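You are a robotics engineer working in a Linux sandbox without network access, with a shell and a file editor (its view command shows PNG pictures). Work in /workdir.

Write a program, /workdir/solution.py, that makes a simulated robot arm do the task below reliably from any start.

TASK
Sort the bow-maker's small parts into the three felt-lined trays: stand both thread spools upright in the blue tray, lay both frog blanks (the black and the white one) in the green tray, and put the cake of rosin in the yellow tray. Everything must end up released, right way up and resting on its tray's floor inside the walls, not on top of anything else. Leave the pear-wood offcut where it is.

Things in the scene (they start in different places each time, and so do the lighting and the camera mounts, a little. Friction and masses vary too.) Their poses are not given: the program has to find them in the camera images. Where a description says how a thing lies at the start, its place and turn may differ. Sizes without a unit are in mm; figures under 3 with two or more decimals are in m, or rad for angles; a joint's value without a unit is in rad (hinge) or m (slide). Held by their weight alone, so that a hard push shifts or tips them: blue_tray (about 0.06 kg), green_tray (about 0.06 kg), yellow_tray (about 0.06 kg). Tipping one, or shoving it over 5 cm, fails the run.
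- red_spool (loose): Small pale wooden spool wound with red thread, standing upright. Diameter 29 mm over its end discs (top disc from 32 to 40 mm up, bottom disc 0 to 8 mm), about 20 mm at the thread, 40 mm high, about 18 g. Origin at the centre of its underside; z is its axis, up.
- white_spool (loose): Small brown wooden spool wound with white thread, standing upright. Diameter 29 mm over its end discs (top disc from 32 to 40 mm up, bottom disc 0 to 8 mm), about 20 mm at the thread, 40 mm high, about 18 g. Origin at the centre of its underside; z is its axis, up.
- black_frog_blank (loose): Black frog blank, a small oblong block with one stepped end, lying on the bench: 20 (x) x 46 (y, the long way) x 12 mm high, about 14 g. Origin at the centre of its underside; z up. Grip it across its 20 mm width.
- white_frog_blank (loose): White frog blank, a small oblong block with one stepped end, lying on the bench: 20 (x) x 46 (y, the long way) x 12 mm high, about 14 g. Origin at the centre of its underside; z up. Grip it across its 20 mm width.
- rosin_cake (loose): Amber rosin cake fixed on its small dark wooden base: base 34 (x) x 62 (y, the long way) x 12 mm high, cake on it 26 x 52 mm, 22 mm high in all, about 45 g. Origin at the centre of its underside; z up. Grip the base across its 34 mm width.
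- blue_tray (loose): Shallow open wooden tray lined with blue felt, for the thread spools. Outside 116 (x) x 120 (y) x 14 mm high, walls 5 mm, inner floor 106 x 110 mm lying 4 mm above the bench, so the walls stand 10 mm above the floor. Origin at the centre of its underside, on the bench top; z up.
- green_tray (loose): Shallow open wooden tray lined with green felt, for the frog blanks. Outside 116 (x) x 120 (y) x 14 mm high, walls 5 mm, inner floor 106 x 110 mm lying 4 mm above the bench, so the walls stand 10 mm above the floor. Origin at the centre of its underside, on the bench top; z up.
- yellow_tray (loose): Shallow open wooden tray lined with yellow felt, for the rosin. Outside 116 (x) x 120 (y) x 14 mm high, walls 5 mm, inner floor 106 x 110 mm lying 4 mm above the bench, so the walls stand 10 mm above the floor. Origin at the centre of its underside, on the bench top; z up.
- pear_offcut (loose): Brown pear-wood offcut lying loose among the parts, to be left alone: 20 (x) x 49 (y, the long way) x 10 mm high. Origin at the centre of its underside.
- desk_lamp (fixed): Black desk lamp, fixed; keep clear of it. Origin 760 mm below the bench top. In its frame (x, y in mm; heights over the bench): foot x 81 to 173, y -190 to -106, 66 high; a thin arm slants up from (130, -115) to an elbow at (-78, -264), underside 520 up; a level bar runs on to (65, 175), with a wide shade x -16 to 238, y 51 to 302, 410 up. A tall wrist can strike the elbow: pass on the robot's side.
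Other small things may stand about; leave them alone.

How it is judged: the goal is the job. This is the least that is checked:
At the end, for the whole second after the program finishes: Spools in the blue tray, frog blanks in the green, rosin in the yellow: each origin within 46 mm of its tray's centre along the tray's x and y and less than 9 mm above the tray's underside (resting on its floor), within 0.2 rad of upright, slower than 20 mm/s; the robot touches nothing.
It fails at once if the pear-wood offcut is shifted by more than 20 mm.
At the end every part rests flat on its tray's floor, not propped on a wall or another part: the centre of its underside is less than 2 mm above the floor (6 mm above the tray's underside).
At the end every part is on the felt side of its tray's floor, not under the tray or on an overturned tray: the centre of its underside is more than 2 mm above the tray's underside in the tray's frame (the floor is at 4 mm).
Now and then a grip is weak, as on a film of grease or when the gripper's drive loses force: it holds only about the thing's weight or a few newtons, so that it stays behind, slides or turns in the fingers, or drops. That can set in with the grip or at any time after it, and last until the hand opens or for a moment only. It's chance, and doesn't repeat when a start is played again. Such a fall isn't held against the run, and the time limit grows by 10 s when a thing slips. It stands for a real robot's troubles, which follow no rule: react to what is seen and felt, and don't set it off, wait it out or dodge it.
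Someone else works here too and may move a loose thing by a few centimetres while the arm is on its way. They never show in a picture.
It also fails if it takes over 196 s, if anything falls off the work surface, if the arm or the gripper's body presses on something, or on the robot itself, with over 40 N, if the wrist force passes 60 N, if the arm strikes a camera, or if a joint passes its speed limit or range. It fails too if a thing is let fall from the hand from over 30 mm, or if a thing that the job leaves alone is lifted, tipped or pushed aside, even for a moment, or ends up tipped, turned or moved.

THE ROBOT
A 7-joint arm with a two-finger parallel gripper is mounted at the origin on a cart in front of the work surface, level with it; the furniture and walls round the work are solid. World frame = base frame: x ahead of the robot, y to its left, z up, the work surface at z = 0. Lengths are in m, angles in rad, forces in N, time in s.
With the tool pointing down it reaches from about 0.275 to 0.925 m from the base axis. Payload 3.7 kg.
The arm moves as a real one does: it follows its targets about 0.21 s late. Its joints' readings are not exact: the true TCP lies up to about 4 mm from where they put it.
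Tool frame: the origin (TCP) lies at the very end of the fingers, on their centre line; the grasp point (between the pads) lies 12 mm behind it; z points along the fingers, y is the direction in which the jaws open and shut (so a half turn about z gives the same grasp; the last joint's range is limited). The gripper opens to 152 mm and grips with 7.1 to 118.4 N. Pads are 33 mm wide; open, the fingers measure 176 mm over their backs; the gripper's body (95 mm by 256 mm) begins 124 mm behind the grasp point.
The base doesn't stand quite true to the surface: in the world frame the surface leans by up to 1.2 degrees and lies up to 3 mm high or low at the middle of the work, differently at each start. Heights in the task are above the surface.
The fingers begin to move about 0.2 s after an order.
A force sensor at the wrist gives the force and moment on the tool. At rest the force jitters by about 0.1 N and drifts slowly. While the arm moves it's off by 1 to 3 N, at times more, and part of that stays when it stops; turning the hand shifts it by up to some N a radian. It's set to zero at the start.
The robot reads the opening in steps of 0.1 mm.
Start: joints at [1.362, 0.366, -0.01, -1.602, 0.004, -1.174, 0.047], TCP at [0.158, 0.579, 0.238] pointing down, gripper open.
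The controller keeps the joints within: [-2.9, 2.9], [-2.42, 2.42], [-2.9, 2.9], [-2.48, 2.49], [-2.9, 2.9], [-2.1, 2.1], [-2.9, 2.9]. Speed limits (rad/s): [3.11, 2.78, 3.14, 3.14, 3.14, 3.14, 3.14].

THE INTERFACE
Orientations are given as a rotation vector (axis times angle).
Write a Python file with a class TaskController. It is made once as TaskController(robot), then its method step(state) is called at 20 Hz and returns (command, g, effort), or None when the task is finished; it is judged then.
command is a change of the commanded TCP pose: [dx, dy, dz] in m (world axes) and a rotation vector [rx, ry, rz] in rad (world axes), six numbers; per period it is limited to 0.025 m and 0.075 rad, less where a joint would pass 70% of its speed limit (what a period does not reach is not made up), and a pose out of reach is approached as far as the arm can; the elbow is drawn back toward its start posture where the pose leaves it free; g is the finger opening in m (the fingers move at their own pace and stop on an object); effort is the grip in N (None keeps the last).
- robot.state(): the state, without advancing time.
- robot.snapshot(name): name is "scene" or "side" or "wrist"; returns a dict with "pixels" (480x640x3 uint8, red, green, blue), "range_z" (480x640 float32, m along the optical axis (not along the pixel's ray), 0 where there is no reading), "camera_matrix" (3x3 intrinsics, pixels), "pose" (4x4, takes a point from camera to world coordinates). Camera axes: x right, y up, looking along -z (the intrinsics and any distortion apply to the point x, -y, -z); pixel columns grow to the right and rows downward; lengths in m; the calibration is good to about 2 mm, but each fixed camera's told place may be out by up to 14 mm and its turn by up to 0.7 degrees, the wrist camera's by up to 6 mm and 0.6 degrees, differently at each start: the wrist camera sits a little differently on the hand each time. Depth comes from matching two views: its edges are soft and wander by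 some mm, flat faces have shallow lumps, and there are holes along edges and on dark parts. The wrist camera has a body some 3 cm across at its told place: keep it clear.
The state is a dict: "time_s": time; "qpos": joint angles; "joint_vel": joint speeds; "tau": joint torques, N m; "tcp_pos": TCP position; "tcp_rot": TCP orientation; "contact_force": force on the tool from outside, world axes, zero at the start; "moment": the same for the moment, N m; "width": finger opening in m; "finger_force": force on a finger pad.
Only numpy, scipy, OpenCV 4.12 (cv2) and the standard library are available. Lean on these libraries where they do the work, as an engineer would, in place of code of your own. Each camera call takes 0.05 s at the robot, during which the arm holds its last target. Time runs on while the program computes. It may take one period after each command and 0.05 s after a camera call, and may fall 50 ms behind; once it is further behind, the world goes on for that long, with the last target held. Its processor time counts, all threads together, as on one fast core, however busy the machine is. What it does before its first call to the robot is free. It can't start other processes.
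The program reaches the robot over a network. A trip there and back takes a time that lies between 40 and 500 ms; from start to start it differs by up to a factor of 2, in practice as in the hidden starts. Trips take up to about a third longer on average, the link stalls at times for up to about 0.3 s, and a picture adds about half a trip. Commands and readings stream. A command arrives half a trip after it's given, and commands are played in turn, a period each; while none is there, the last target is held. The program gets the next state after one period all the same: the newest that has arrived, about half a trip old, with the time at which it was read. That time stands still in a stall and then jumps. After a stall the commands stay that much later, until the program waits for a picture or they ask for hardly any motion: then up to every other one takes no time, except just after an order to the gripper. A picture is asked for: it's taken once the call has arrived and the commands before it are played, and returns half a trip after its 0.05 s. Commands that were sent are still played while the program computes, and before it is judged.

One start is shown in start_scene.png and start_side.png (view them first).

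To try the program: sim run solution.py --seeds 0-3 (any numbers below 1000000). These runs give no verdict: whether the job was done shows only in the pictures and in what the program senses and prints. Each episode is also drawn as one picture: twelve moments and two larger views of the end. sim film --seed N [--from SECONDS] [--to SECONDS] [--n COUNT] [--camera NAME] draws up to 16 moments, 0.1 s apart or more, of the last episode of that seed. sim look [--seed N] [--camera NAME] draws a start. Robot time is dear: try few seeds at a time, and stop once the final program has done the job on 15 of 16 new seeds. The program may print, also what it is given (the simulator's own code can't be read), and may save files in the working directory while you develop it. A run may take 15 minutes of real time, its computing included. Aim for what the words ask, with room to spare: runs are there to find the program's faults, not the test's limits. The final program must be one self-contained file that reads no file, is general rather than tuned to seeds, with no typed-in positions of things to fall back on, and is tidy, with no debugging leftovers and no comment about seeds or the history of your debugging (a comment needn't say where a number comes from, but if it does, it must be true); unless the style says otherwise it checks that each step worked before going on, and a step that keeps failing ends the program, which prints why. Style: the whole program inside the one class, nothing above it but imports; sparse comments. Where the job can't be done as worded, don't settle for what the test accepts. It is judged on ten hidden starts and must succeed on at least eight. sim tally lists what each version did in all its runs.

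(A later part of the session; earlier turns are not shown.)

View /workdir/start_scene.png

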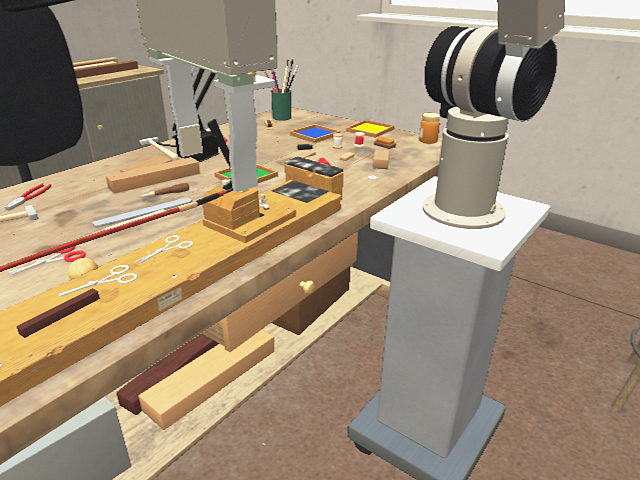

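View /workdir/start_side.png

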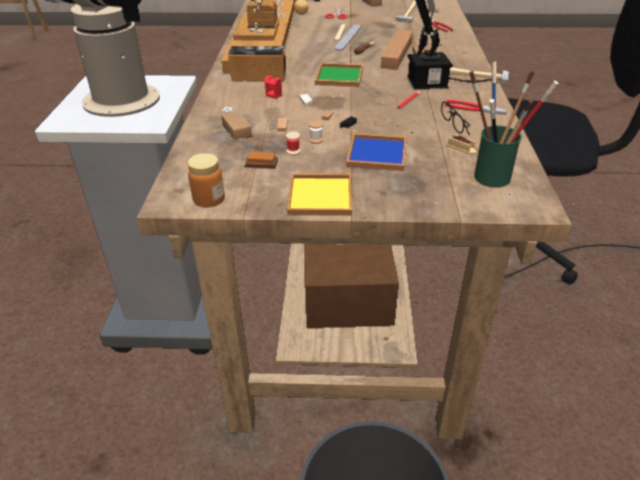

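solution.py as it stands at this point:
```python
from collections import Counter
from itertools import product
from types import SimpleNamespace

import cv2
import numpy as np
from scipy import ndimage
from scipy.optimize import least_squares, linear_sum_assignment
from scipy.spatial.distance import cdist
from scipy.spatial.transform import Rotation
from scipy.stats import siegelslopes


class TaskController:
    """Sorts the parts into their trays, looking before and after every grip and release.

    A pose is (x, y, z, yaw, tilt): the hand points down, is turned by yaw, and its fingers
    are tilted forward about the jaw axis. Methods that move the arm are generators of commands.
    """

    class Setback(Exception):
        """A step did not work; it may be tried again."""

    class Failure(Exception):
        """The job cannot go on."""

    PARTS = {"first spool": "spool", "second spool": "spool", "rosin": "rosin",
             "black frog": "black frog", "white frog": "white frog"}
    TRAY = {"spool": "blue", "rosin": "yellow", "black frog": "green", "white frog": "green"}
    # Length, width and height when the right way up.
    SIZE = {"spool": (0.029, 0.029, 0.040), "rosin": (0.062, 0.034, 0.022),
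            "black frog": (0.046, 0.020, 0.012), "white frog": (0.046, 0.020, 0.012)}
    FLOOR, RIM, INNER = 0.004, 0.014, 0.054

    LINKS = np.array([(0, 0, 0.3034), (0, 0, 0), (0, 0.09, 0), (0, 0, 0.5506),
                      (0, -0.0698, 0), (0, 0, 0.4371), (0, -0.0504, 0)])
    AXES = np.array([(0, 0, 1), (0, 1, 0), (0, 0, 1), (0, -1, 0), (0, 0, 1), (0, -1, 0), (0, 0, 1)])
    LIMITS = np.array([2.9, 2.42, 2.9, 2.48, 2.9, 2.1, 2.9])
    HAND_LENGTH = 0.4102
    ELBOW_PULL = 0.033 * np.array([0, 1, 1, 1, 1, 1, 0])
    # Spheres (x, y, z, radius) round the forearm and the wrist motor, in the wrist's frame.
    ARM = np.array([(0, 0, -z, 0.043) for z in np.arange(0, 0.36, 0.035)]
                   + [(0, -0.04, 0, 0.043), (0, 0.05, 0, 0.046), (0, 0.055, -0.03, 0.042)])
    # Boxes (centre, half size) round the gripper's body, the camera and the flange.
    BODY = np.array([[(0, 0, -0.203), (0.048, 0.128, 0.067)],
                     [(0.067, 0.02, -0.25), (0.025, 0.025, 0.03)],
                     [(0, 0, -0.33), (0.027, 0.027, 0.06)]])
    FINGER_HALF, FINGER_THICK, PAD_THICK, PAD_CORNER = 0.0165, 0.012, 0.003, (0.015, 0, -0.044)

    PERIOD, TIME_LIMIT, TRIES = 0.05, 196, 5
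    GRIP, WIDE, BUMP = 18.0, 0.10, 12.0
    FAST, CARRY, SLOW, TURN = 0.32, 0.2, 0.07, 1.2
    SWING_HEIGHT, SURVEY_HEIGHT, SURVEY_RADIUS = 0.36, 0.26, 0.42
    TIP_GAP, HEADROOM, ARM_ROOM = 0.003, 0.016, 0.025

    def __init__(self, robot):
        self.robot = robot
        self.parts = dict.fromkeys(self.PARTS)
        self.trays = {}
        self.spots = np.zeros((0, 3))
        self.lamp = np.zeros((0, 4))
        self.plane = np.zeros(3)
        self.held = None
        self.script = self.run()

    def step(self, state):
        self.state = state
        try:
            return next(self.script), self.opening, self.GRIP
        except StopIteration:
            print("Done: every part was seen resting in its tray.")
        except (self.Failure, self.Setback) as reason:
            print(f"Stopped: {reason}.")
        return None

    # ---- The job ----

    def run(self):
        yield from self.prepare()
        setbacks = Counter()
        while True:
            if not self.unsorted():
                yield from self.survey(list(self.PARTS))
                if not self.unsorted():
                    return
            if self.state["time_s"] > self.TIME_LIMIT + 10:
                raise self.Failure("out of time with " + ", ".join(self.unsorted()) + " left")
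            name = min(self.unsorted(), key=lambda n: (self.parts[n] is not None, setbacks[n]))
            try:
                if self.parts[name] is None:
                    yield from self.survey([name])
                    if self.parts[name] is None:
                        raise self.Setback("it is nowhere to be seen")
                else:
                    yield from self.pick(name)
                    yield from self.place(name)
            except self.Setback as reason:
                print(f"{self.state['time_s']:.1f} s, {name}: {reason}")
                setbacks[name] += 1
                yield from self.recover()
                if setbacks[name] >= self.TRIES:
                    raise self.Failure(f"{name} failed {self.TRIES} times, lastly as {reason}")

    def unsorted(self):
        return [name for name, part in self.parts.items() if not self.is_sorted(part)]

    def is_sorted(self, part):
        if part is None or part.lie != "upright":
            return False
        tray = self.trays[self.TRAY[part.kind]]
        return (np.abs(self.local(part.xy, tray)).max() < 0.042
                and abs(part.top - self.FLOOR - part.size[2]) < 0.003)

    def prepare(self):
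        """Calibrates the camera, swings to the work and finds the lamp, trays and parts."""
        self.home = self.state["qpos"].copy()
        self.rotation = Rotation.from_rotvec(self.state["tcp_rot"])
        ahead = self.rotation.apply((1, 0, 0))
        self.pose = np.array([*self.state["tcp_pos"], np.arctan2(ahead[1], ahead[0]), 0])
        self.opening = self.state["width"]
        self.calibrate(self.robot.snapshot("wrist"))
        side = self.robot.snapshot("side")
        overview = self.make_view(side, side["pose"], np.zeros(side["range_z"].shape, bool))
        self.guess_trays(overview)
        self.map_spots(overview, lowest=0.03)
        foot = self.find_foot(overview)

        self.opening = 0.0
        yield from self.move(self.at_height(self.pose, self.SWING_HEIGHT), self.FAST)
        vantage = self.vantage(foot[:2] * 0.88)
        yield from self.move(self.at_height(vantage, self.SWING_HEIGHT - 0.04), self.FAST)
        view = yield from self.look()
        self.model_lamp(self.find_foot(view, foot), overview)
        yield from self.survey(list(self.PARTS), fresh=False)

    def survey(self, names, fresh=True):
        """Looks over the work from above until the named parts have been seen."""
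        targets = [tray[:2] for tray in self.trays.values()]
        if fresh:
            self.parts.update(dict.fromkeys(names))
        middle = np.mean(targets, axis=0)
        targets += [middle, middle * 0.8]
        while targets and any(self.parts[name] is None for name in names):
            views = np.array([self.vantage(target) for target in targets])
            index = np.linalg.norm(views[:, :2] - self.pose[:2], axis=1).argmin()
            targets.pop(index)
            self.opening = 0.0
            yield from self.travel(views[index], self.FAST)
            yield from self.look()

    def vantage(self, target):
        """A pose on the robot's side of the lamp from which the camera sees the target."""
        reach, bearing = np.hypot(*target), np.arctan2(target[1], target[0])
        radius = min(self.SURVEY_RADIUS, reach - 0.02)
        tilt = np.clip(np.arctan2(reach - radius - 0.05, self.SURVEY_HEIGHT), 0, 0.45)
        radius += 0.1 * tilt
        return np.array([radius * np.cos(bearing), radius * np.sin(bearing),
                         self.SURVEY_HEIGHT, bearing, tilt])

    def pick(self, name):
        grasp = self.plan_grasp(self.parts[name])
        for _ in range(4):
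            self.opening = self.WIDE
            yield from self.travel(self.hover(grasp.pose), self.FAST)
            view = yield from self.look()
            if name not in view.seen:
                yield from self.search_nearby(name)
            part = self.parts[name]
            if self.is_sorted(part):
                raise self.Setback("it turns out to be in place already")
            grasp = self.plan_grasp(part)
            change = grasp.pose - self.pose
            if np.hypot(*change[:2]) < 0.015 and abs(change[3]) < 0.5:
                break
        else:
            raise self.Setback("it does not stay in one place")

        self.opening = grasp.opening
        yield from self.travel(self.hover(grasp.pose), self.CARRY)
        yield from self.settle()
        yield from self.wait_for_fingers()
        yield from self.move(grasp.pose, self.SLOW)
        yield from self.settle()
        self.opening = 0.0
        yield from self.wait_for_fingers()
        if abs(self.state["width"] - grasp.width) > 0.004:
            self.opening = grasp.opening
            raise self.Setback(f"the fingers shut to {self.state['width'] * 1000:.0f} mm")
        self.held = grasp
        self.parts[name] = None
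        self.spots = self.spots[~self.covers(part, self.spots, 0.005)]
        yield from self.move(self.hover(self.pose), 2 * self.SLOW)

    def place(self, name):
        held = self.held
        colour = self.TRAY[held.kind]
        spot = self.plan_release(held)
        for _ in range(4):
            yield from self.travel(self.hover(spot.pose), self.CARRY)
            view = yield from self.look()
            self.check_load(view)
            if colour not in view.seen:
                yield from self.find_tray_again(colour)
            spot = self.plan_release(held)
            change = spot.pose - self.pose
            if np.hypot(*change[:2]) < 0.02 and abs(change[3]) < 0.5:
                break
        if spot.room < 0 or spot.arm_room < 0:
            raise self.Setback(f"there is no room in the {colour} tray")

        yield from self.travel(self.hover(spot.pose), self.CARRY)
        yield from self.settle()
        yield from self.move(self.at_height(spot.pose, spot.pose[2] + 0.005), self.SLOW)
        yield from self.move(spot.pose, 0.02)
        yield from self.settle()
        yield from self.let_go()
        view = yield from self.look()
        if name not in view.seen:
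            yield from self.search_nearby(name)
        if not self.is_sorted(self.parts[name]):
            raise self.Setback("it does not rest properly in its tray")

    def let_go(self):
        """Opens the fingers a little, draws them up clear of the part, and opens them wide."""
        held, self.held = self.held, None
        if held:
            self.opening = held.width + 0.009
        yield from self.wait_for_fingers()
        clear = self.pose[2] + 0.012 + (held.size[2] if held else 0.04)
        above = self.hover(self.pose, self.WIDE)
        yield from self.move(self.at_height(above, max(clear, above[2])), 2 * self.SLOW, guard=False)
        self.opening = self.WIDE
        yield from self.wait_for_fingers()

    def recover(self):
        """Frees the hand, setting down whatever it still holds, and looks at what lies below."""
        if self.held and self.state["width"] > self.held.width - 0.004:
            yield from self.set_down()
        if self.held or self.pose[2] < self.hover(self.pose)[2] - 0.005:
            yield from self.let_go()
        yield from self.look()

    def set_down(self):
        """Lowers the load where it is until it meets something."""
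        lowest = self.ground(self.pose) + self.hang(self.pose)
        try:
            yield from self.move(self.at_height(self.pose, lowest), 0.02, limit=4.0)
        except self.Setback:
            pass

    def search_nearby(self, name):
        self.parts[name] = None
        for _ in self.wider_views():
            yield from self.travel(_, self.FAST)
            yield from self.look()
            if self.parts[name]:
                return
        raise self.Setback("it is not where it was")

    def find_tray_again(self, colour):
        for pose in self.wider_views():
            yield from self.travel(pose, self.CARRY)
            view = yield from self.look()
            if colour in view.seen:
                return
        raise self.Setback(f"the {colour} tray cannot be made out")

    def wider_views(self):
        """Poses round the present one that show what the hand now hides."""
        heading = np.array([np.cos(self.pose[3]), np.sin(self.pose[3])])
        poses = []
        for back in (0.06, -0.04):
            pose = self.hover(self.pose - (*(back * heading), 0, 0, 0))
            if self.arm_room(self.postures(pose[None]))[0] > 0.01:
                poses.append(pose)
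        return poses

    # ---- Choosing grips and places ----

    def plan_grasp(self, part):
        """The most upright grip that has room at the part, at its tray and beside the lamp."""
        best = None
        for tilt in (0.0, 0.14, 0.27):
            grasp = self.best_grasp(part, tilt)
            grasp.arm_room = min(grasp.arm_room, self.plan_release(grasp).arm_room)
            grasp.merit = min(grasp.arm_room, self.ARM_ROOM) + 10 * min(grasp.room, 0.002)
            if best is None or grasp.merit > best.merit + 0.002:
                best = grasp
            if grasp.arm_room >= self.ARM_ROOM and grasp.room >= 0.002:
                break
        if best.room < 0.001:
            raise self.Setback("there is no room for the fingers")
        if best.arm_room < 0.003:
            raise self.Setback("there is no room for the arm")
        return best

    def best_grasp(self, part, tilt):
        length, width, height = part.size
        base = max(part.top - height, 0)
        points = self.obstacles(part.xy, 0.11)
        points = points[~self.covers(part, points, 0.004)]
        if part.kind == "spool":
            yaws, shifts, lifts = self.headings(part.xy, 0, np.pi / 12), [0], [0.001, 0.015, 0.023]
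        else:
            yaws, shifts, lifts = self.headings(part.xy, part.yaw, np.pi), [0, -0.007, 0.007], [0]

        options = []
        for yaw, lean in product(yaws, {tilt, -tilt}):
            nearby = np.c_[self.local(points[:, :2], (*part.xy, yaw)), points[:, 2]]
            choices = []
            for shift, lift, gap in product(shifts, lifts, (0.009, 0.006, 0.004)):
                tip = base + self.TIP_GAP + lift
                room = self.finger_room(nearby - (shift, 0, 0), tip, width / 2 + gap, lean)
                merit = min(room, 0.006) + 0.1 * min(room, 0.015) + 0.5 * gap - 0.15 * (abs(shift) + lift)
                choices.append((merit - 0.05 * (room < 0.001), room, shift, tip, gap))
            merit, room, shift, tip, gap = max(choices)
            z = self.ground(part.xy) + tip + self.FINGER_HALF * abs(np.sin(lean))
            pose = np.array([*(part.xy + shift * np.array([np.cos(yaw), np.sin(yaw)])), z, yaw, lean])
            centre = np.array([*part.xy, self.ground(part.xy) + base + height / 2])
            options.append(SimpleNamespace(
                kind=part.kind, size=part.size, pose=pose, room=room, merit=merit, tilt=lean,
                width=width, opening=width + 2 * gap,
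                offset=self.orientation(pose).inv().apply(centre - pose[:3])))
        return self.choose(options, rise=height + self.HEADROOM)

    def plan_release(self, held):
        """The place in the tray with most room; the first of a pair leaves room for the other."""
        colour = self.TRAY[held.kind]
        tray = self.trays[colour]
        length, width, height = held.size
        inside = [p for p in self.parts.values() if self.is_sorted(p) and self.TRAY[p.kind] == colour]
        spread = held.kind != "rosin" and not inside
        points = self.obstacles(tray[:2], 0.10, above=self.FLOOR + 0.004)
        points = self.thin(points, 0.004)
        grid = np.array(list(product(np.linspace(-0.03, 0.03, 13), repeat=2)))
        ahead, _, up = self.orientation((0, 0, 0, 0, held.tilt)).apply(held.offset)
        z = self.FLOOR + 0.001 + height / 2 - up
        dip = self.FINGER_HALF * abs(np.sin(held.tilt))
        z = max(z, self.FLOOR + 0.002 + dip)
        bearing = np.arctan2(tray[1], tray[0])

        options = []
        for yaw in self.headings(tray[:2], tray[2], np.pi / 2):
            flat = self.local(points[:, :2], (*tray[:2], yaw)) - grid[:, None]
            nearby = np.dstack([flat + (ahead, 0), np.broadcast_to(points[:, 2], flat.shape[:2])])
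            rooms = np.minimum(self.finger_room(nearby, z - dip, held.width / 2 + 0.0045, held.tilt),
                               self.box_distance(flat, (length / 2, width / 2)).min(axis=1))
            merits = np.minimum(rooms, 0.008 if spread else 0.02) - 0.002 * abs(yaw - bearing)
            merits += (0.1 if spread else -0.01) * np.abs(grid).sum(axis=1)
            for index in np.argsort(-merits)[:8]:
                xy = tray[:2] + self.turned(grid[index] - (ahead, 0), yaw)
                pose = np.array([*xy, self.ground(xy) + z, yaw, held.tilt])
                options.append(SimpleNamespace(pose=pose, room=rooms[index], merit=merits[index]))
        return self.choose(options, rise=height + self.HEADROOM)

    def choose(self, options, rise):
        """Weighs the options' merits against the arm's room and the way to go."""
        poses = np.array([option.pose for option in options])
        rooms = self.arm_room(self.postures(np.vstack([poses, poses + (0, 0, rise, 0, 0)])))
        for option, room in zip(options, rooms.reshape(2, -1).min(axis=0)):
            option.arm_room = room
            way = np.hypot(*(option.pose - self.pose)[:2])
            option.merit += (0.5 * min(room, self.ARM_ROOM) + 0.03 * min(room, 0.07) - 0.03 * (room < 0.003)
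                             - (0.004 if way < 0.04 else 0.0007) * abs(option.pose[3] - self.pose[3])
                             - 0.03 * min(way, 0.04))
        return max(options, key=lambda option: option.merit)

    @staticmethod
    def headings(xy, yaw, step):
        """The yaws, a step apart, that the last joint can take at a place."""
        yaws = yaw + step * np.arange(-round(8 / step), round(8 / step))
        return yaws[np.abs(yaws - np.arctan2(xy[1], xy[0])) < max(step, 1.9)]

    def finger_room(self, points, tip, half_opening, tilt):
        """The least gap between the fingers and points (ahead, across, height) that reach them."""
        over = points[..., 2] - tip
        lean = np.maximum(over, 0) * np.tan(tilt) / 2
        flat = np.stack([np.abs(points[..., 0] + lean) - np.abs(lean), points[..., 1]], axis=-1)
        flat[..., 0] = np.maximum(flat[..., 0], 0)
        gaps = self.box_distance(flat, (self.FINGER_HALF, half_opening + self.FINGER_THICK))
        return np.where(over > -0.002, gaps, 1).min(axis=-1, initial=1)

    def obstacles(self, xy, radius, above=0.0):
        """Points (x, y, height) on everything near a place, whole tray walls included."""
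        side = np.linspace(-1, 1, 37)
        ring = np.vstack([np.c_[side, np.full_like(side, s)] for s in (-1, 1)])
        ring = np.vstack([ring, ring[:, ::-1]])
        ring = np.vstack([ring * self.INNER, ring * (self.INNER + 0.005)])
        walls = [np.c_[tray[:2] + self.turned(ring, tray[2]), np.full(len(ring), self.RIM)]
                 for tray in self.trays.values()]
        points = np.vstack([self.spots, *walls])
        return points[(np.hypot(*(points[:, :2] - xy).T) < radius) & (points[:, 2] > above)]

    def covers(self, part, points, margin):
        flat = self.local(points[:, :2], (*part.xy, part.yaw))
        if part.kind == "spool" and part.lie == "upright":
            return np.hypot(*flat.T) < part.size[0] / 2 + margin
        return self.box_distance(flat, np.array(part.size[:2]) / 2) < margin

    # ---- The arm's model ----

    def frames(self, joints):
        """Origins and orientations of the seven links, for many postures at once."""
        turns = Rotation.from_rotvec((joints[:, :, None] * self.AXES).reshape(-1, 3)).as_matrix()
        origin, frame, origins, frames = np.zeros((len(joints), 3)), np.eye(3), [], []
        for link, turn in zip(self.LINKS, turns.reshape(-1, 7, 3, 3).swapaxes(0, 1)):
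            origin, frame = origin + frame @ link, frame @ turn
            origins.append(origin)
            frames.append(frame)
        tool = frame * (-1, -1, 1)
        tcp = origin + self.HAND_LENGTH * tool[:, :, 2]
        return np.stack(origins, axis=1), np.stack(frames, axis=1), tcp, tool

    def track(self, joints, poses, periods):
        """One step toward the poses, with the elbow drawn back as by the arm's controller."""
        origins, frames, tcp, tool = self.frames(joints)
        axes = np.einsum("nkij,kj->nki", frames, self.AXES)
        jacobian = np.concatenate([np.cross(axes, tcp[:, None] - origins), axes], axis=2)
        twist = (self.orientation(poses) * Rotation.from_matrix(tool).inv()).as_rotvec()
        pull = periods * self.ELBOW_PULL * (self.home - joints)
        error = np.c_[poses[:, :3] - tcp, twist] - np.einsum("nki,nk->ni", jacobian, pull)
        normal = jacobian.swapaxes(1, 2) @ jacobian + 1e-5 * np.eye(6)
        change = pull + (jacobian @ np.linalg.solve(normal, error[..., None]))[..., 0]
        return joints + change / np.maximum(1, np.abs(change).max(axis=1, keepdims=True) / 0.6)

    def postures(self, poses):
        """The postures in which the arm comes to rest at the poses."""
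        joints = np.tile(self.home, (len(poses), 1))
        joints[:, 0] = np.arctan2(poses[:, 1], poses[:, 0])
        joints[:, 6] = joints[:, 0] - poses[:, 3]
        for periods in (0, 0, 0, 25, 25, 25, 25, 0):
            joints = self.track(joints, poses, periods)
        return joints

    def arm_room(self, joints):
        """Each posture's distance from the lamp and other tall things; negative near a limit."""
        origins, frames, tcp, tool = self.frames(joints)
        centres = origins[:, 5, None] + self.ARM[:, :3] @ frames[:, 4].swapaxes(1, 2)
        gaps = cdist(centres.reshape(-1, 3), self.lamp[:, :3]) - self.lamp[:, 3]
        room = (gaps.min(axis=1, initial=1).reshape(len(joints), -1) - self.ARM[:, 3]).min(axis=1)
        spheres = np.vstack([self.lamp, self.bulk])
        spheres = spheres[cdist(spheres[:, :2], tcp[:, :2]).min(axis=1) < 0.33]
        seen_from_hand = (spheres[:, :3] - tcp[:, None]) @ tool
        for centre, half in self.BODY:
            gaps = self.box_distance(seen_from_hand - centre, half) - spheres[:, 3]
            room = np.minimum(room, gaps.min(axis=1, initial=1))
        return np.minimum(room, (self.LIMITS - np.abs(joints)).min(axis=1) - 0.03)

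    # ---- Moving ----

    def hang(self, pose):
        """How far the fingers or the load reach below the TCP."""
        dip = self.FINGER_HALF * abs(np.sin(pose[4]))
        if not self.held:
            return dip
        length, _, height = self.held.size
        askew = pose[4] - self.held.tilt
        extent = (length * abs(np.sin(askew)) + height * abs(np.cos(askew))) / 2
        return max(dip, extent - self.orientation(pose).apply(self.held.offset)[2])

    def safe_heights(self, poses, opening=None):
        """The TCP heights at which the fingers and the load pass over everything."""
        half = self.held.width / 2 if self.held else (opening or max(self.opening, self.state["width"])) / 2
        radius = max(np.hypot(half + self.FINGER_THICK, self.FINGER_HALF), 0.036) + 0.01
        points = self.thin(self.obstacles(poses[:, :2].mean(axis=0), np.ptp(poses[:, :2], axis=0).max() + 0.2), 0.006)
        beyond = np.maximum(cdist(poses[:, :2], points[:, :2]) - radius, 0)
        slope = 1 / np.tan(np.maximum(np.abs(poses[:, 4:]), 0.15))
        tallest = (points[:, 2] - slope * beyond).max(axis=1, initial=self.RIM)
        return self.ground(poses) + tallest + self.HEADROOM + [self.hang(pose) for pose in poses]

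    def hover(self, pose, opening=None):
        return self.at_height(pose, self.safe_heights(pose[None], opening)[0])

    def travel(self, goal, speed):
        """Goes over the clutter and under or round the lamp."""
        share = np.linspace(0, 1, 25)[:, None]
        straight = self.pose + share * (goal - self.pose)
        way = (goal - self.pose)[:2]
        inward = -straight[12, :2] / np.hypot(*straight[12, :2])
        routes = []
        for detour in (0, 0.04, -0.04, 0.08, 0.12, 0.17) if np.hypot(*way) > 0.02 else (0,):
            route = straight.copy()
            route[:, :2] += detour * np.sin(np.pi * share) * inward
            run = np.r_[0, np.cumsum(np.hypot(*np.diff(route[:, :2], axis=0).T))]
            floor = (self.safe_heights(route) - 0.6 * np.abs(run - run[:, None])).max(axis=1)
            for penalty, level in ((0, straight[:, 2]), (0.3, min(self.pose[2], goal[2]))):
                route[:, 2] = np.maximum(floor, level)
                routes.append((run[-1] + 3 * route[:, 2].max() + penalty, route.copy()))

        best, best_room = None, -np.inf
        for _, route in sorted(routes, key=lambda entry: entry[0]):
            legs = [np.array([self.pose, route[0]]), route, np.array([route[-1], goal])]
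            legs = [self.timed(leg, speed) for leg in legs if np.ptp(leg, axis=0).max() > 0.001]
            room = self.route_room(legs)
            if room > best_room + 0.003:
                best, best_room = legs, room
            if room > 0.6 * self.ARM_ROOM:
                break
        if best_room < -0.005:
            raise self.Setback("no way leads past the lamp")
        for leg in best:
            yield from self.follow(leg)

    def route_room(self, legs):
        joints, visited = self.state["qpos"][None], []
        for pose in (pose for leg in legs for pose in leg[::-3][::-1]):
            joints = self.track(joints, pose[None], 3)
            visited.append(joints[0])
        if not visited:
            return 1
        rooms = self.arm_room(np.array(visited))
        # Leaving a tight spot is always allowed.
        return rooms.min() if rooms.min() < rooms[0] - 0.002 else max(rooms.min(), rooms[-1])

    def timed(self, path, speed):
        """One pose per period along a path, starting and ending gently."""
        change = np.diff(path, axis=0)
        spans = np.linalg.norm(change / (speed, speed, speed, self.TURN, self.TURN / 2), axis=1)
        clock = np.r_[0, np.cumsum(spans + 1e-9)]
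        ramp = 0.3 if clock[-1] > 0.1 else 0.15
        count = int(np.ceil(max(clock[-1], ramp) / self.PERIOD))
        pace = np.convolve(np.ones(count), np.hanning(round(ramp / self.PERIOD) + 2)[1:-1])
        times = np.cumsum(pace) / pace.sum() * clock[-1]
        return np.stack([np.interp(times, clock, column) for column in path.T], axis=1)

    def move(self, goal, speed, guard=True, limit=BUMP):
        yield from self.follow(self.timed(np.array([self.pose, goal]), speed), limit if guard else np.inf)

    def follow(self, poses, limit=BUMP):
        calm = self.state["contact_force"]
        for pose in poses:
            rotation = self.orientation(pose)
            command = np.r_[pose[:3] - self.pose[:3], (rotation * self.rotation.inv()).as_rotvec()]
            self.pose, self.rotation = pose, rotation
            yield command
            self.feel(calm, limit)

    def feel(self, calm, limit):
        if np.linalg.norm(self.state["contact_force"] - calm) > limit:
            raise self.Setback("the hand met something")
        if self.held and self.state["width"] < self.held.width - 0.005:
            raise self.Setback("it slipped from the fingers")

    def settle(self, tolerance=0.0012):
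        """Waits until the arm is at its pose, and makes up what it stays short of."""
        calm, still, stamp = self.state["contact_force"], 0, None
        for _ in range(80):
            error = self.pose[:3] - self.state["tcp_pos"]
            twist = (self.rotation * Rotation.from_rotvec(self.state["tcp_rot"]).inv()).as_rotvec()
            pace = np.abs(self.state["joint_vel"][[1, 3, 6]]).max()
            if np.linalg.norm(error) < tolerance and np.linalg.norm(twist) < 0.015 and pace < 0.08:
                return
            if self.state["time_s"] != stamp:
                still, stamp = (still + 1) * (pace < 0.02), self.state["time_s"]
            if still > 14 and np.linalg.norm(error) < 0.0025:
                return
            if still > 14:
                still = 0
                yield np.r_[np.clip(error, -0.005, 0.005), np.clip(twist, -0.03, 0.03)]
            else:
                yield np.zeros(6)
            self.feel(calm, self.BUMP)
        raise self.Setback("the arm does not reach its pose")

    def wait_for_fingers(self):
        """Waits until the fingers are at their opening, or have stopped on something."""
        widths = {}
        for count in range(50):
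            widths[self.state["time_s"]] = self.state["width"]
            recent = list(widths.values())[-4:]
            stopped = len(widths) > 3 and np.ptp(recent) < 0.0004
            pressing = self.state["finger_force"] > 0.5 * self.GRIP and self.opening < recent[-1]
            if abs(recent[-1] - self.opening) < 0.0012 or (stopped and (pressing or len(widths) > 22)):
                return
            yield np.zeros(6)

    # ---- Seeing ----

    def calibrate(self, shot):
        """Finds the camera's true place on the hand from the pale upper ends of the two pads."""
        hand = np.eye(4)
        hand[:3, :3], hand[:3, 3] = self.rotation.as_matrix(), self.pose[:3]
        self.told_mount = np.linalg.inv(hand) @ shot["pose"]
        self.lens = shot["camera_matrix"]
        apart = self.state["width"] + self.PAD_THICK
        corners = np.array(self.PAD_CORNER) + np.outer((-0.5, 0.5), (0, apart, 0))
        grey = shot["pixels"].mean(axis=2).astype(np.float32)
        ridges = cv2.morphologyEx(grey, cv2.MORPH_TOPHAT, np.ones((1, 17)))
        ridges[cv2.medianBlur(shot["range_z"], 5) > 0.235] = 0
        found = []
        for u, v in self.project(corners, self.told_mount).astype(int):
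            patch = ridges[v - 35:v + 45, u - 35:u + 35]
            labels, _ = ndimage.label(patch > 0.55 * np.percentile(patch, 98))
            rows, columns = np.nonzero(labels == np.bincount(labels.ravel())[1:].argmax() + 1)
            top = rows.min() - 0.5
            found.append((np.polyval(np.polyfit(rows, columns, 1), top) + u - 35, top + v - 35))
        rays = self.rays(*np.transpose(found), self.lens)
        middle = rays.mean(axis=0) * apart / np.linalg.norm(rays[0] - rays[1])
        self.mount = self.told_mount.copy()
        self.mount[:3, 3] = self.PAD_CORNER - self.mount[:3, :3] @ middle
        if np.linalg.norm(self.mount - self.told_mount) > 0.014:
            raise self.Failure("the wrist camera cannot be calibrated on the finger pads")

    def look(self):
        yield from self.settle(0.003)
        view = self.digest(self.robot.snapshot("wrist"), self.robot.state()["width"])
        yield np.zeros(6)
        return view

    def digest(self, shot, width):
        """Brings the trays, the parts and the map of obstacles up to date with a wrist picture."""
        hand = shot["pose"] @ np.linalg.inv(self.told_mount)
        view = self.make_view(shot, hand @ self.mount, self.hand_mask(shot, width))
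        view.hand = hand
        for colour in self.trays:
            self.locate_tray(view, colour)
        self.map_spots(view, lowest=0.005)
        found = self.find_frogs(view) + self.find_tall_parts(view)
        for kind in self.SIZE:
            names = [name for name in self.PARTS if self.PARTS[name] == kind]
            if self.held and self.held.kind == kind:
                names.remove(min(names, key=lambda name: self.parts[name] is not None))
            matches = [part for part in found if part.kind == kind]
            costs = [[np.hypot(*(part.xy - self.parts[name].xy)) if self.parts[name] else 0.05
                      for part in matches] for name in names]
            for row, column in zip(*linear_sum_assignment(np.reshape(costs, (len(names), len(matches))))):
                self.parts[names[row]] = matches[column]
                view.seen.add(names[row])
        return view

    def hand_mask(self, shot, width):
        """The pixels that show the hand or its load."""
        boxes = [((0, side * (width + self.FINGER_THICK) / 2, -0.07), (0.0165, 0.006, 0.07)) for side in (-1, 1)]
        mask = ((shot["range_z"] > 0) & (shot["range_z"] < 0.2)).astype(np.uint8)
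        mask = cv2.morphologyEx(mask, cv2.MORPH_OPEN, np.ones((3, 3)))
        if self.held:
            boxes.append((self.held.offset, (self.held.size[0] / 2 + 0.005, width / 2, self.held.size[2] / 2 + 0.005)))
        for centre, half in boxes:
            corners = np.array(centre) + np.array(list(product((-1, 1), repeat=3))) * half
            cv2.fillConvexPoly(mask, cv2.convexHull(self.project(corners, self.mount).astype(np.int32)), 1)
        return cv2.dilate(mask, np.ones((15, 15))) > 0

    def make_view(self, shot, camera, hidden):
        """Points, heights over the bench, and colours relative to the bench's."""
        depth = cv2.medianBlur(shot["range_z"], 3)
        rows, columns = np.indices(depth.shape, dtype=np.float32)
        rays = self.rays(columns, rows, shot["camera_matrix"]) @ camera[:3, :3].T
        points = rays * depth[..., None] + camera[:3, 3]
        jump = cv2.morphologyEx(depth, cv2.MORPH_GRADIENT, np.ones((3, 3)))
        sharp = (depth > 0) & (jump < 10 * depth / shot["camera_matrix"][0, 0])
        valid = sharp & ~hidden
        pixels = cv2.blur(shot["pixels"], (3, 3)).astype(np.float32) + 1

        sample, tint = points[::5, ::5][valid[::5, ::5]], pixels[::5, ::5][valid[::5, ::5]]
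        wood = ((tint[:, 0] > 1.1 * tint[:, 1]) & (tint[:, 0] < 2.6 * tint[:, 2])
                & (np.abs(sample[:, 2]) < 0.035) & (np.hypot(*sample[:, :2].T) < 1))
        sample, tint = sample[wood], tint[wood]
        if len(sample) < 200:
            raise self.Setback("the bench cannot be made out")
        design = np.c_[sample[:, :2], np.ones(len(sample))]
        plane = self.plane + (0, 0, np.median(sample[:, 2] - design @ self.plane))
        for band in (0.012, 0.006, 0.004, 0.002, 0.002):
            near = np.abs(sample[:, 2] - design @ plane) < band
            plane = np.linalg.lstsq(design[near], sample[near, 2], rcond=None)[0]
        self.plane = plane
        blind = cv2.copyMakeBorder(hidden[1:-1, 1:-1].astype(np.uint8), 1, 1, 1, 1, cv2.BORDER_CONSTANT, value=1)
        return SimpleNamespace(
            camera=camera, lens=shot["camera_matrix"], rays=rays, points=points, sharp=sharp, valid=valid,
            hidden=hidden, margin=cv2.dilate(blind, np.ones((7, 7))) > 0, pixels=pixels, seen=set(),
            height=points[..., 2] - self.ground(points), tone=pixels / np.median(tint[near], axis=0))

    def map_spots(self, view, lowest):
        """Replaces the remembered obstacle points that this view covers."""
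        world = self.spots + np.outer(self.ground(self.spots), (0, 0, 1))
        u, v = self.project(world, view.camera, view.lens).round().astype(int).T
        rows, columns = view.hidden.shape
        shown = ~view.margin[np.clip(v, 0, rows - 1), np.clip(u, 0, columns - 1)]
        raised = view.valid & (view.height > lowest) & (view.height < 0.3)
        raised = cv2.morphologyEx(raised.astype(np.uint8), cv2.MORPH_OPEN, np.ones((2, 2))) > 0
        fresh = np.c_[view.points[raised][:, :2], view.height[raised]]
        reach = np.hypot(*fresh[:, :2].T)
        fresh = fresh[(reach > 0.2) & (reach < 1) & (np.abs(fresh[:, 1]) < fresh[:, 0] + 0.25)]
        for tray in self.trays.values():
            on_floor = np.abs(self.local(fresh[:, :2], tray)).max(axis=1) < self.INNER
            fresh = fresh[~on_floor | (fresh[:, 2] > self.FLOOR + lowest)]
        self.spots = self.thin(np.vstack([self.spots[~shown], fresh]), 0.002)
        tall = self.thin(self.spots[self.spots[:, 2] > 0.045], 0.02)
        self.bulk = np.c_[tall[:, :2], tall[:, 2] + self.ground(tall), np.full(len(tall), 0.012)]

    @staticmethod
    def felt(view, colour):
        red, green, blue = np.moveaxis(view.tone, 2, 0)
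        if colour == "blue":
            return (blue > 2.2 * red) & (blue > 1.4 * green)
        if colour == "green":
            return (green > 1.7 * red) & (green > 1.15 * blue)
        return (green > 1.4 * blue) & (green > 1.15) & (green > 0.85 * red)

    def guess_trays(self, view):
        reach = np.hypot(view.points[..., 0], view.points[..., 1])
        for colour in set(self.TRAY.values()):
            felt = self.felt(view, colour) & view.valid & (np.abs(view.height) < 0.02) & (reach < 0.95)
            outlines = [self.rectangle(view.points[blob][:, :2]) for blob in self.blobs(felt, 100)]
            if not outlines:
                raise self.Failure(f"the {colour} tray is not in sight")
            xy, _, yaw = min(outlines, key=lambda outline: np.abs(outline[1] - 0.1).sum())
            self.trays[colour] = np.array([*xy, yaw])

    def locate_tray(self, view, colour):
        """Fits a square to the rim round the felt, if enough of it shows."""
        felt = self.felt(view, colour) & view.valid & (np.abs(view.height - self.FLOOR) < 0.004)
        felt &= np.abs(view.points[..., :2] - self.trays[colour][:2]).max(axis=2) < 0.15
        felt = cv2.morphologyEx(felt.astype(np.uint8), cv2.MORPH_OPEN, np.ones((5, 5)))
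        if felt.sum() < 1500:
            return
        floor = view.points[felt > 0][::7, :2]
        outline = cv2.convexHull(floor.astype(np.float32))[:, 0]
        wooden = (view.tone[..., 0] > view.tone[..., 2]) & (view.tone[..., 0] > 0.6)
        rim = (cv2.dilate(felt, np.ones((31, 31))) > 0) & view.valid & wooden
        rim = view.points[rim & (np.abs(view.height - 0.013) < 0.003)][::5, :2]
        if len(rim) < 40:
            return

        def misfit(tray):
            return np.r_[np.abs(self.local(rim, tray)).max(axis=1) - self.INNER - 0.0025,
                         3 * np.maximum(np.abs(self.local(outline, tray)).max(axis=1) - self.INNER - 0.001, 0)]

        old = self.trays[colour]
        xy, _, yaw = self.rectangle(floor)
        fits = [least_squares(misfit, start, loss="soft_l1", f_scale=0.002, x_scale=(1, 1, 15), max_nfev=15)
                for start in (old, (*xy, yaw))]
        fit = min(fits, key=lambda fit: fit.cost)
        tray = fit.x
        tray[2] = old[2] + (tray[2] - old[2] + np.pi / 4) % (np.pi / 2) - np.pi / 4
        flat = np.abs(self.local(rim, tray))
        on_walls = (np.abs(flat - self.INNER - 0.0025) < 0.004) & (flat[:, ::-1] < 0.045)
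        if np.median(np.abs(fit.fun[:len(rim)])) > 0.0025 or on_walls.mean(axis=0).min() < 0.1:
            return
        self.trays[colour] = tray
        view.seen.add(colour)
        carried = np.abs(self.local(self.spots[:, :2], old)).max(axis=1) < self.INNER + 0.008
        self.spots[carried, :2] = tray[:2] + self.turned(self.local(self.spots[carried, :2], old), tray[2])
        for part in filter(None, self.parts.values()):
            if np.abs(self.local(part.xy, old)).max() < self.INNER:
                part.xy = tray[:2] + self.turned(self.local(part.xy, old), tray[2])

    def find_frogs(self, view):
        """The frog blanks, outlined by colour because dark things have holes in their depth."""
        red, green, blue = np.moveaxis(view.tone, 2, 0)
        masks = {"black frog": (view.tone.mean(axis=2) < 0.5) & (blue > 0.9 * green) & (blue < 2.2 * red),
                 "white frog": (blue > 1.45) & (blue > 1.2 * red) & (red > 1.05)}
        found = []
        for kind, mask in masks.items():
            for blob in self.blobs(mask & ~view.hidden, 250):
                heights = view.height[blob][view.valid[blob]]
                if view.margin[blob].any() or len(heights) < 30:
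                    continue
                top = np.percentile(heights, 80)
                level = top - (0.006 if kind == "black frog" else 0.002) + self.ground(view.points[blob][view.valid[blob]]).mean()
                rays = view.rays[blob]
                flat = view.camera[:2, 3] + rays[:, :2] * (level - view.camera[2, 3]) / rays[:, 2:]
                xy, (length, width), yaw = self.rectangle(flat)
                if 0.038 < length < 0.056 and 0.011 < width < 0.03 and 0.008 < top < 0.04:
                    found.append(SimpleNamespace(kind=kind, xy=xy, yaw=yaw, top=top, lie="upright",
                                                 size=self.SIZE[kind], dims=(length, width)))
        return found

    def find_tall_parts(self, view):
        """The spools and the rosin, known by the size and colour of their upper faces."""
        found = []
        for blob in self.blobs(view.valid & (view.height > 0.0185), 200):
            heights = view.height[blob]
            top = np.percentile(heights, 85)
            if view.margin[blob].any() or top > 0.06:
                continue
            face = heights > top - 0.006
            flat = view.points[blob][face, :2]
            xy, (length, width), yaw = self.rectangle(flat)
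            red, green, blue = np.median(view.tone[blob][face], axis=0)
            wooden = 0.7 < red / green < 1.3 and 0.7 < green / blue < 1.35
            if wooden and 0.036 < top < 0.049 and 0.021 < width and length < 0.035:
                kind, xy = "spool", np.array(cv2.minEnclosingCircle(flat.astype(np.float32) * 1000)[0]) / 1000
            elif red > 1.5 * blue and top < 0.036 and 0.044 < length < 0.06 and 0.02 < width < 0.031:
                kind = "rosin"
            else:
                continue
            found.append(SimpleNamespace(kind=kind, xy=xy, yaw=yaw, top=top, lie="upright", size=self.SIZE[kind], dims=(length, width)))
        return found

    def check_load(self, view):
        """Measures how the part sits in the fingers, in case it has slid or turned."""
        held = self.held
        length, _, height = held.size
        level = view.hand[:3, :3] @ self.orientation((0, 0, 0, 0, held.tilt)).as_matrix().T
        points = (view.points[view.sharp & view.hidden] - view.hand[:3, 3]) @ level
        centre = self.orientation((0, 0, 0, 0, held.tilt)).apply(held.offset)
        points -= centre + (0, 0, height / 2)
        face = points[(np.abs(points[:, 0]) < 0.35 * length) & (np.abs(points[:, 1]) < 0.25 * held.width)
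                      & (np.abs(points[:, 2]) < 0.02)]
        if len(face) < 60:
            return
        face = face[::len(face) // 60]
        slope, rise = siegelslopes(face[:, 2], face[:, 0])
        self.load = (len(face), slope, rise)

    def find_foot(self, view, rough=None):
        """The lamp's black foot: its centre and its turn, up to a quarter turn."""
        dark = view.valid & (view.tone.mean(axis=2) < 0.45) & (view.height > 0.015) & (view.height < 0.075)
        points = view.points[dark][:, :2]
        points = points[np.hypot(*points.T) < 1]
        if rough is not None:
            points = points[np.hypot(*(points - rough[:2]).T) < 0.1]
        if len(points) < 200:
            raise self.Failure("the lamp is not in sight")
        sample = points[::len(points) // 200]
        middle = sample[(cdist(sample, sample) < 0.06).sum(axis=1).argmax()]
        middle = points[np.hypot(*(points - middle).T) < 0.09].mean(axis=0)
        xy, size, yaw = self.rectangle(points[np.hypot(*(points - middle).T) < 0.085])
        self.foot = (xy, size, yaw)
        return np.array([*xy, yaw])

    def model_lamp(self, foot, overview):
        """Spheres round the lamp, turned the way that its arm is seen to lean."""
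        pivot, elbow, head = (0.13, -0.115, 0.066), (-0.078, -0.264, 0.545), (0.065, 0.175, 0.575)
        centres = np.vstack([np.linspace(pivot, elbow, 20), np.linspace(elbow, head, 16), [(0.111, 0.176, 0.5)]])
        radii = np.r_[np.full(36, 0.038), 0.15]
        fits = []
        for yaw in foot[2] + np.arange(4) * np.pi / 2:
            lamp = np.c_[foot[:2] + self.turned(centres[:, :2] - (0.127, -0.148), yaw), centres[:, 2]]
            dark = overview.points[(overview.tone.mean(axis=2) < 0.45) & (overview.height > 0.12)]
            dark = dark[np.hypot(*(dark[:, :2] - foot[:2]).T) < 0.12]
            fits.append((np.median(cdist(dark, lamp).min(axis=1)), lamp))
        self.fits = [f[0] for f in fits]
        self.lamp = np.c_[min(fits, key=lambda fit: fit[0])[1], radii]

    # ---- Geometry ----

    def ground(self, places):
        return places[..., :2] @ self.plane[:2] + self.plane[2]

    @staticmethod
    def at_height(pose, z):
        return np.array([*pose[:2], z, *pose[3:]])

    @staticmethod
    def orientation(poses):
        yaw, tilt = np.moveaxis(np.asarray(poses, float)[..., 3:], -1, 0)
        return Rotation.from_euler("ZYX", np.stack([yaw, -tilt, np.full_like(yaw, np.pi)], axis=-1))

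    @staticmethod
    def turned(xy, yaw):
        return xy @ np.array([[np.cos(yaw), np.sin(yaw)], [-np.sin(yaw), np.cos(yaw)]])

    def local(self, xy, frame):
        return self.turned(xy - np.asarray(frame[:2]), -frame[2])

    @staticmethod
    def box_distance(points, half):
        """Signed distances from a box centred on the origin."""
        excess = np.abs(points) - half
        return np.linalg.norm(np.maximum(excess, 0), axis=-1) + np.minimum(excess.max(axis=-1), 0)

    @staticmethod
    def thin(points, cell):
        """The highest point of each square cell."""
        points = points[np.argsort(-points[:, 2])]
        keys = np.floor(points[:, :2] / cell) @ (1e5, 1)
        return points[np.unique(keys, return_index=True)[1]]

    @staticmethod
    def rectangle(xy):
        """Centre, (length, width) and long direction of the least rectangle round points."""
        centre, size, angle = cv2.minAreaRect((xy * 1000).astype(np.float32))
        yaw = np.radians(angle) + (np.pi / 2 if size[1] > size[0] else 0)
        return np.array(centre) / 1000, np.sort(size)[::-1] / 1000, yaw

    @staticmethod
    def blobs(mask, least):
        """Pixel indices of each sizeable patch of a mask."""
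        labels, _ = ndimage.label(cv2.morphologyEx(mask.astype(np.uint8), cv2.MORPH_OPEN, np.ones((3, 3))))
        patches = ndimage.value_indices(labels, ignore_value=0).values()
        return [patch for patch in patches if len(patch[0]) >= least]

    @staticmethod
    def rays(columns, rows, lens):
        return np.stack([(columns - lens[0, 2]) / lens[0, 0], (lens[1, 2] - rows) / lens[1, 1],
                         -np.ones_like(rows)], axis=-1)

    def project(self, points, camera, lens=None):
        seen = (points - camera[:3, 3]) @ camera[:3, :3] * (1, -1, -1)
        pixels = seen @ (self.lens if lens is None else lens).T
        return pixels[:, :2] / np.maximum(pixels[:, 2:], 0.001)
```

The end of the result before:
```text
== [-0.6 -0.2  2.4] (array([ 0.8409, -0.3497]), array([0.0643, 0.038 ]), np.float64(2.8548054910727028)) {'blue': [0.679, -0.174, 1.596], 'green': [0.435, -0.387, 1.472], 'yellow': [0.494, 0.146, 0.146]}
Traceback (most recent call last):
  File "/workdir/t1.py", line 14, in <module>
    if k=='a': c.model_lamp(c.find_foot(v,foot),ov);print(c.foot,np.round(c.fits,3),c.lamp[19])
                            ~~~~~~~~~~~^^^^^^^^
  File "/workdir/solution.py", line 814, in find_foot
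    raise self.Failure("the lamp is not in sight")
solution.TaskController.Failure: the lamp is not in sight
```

```bash
cd /workdir; wc -l solution.py; python3 - <<'E'
s=open('solution.py').read()
s=s.replace('''        dark = view.valid & (view.tone.mean(axis=2) < 0.45) & (view.height > 0.015) & (view.height < 0.075)
''','''        dark = view.valid & self.black(view) & (view.height > 0.015) & (view.height < 0.075)
''')
s=s.replace('''(view.tone.mean(axis=2) < 0.5) & (blue > 0.9 * green) & (blue < 2.2 * red),''','self.black(view),')
s=s.replace('''(overview.tone.mean(axis=2) < 0.45)''','self.black(overview)')
s=s.replace('''    def guess_trays(''','''    @staticmethod
    def black(view):
        red, green, blue = np.moveaxis(view.tone, 2, 0)
        return (green < 0.55) & (green < 1.6 * red) & (blue > 0.95 * green) & (blue < 2.4 * red)

    def guess_trays(''')
open('solution.py','w').write(s)
E
OMP_NUM_THREADS=1 OPENBLAS_NUM_THREADS=1 python3 t1.py
```

```text
892 solution.py
== [-0.6 -0.2  2.4] (array([0.7721, 0.1087]), array([0.0934, 0.0637]), np.float64(0.07155950467507902)) {'green': [0.435, -0.387, 1.472], 'blue': [0.679, -0.174, 1.596], 'yellow': [0.494, 0.146, 0.146]}
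(array([0.7354, 0.125 ]), array([0.0865, 0.0492]), np.float64(1.7354709453633992)) [0.05  0.036 0.025 0.046] [0.5874 0.3082 0.545  0.038 ]
a 0.43 11829 [('blue', [0.67, -0.175, 1.606]), ('yellow', [0.48, 0.15, 0.0])]
     white frog [0.4432 0.0124] 0.28 11.3 [45.1 20.8]
     first spool [ 0.494  -0.2085] 2.07 40.2 [28.7 24.4]
     black frog [ 0.552  -0.1617] 2.95 11.2 [46.3 21.9]
b 0.46 13160 [('blue', [0.668, -0.18, 1.604]), ('green', [0.428, -0.39, 1.477])]
     second spool [ 0.4348 -0.2576] 1.71 39.9 [25.6 22.7]
     rosin [ 0.4352 -0.1434] 1.92 22.5 [50.3 25.5]
     first spool [ 0.4797 -0.1909] 0.72 40.1 [23.4 22.7]
     black frog [ 0.5505 -0.1658] 2.96 11.4 [44.4 20.3]
c 0.22 14059 [('green', [0.431, -0.387, 1.484]), ('yellow', [0.481, 0.147, 0.012])]
     white frog [0.4431 0.0109] 0.29 11.6 [45.  20.5]
     second spool [ 0.4363 -0.2537] 0.98 40.0 [27.7 23.3]
     rosin [ 0.4373 -0.1418] 1.95 22.5 [52.1 25.3]
     first spool [ 0.4814 -0.1885] 1.58 40.1 [26.1 24. ]
     black frog [ 0.5522 -0.1636] 2.94 11.6 [46.1 19.9]
  G first spool [ 0.481 -0.188  0.001 -0.524  0.   ] 0.0123 0.079 0.047 R [ 0.694 -0.194  0.009  0.034  0.   ] 0.008 0.079 0.16
  G second spool [ 0.436 -0.254 -0.001  0.     0.   ] 0.0191 0.079 0.047 R [ 0.694 -0.194  0.009  0.034  0.   ] 0.008 0.079 0.15
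  G rosin [ 0.437 -0.142 -0.    -1.192  0.   ] 0.0255 0.072 0.052000000000000005 R [0.481 0.147 0.008 0.012 0.   ] 0.0205 0.072 0.13
  G black frog [ 0.552 -0.164  0.001 -0.198  0.   ] 0.0257 0.087 0.038 R [ 0.452 -0.373  0.002 -0.087  0.   ] 0.0105 0.087 0.07
  G white frog [0.443 0.011 0.001 0.288 0.   ] 0.0421 0.048 0.038 R [ 0.452 -0.373  0.002 -0.087  0.   ] 0.0105 0.087 0.06
== [2.  3.9 0.4] (array([0.7729, 0.1127]), array([0.0947, 0.0798]), np.float64(0.10083495210329074)) {'green': [0.432, -0.353, 3.128], 'blue': [0.595, -0.24, 0.069], 'yellow': [0.533, 0.156, 0.025]}
(array([0.7416, 0.1254]), array([0.0861, 0.0558]), np.float64(1.7618695296688096)) [0.043 0.029 0.029 0.046] [0.5888 0.3046 0.545  0.038 ]
a 0.23 12825 [('blue', [0.592, -0.235, 0.13]), ('yellow', [0.526, 0.158, 0.019])]
     first spool [ 0.4857 -0.2169] 2.25 39.9 [28.9 23.6]
b 0.21 13634 [('blue', [0.59, -0.239, 0.148]), ('green', [0.431, -0.357, 3.107])]
     white frog [ 0.4519 -0.0945] 0.49 11.4 [44.5 20.5]
     second spool [ 0.4074 -0.2376] 0.63 40.0 [25.1 22.1]
     black frog [ 0.4458 -0.1491] 0.09 11.6 [43.3 19.8]
c 0.25 14834 [('blue', [0.592, -0.235, 0.137]), ('green', [0.433, -0.354, 3.124]), ('yellow', [0.525, 0.155, 0.017])]
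     white frog [ 0.453  -0.0919] 0.5 11.6 [44.6 20.1]
     second spool [ 0.4073 -0.2353] 1.58 40.2 [25.8 23.8]
     rosin [ 0.4532 -0.0154] 1.96 22.6 [52.8 26.9]
     first spool [ 0.4869 -0.218 ] 2.66 40.2 [26.8 25.1]
     black frog [ 0.4471 -0.1466] 0.08 11.7 [42.8 18.8]
  G first spool [ 0.487 -0.218  0.004  0.     0.   ] 0.0226 0.134 0.047 R [ 0.566 -0.224  0.008  0.137  0.   ] 0.008 0.188 0.12
  G second spool [ 0.407 -0.235  0.006  0.     0.   ] 0.0229 0.074 0.047 R [ 0.566 -0.224  0.008  0.137  0.   ] 0.008 0.188 0.08
  G rosin [ 0.453 -0.015  0.004 -1.181  0.   ] 0.03 0.04 0.052000000000000005 R [0.525 0.155 0.007 0.017 0.   ] 0.0175 0.04 0.11
  G black frog [ 0.447 -0.147  0.004  0.083  0.   ] 0.0095 0.084 0.038 R [ 0.453 -0.339  0.009 -0.018  0.   ] 0.011 0.084 0.07
  G white frog [ 0.453 -0.092  0.004  0.501  0.   ] 0.0089 0.084 0.038 R [ 0.453 -0.339  0.009 -0.018  0.   ] 0.011 0.084 0.05
== [ 3.7 -1.6 -1.7] (array([0.7586, 0.111 ]), array([0.1121, 0.0735]), np.float64(2.716536830436879)) {'green': [0.638, -0.196, 2.998], 'blue': [0.536, 0.179, 3.035], 'yellow': [0.522, -0.352, 1.462]}
(array([0.7433, 0.1212]), array([0.0847, 0.0574]), np.float64(1.7636414139658234)) [0.058 0.049 0.034 0.043] [0.5901 0.3002 0.545  0.038 ]
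a 0.29 12871 [('blue', [0.531, 0.167, 3.025]), ('green', [0.633, -0.203, 2.995])]
     white frog [ 0.4561 -0.0045] 0.32 11.4 [45.2 21.2]
     rosin [ 0.4783 -0.2211] 2.11 22.8 [52.2 26.1]
     first spool [ 0.5079 -0.1406] 0.45 40.2 [24.6 24.3]
b 0.23 14022 [('green', [0.634, -0.208, 3.006]), ('yellow', [0.515, -0.362, 1.471])]
     second spool [ 0.4085 -0.2899] 2.35 40.4 [22.3 22. ]
     rosin [ 0.4794 -0.2255] 2.18 22.7 [52.5 25.4]
     first spool [ 0.5088 -0.1449] 0.59 40.1 [28.3 24.3]
     black frog [ 0.4464 -0.136 ] 0.86 11.2 [45.  18.8]
c 0.24 14994 [('blue', [0.532, 0.164, 3.023]), ('yellow', [0.516, -0.36, 1.48])]
     white frog [ 0.457  -0.0054] 0.33 11.7 [44.7 20.3]
     second spool [ 0.4087 -0.2888] 2.18 40.3 [27.  26.6]
     rosin [ 0.4782 -0.2238] 2.19 22.6 [50.2 27.9]
     first spool [ 0.5085 -0.1423] 0.77 40.4 [26.  24.6]
     black frog [ 0.4459 -0.1342] 0.86 12.0 [43.9 18.9]
  G first spool [ 0.509 -0.142  0.002  0.     0.   ] 0.0195 0.046 0.047 R [ 0.509  0.182  0.009 -0.118  0.   ] 0.008 0.046 0.1
  G second spool [ 0.409 -0.289  0.     0.262  0.   ] 0.016 0.046 0.047 R [ 0.509  0.182  0.009 -0.118  0.   ] 0.008 0.046 0.09
  G rosin [ 0.478 -0.224  0.    -0.953  0.   ] 0.0324 0.113 0.052000000000000005 R [ 0.516 -0.36   0.004 -0.091  0.   ] 0.0184 0.142 0.07
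  G black frog [ 0.446 -0.134  0.     0.857  0.   ] 0.0174 0.135 0.038 R [ 0.612 -0.22   0.005 -0.135  0.   ] 0.0094 0.171 0.09
  G white frog [ 0.457 -0.005  0.001  0.328  0.   ] 0.0753 0.051 0.038 R [ 0.612 -0.22   0.005 -0.135  0.   ] 0.0094 0.171 0.09
== [-1.9 -0.3 -4.8] (array([ 0.8295, -0.3573]), array([0.0661, 0.0407]), np.float64(2.807970740668406)) {'green': [0.649, -0.298, 3.047], 'blue': [0.542, 0.167, 3.046], 'yellow': [0.458, -0.406, 3.136]}
Traceback (most recent call last):
  File "/workdir/t1.py", line 14, in <module>
    if k=='a': c.model_lamp(c.find_foot(v,foot),ov);print(c.foot,np.round(c.fits,3),c.lamp[19])
                            ~~~~~~~~~~~^^^^^^^^
  File "/workdir/solution.py", line 819, in find_foot
    raise self.Failure("the lamp is not in sight")
solution.TaskController.Failure: the lamp is not in sight
```

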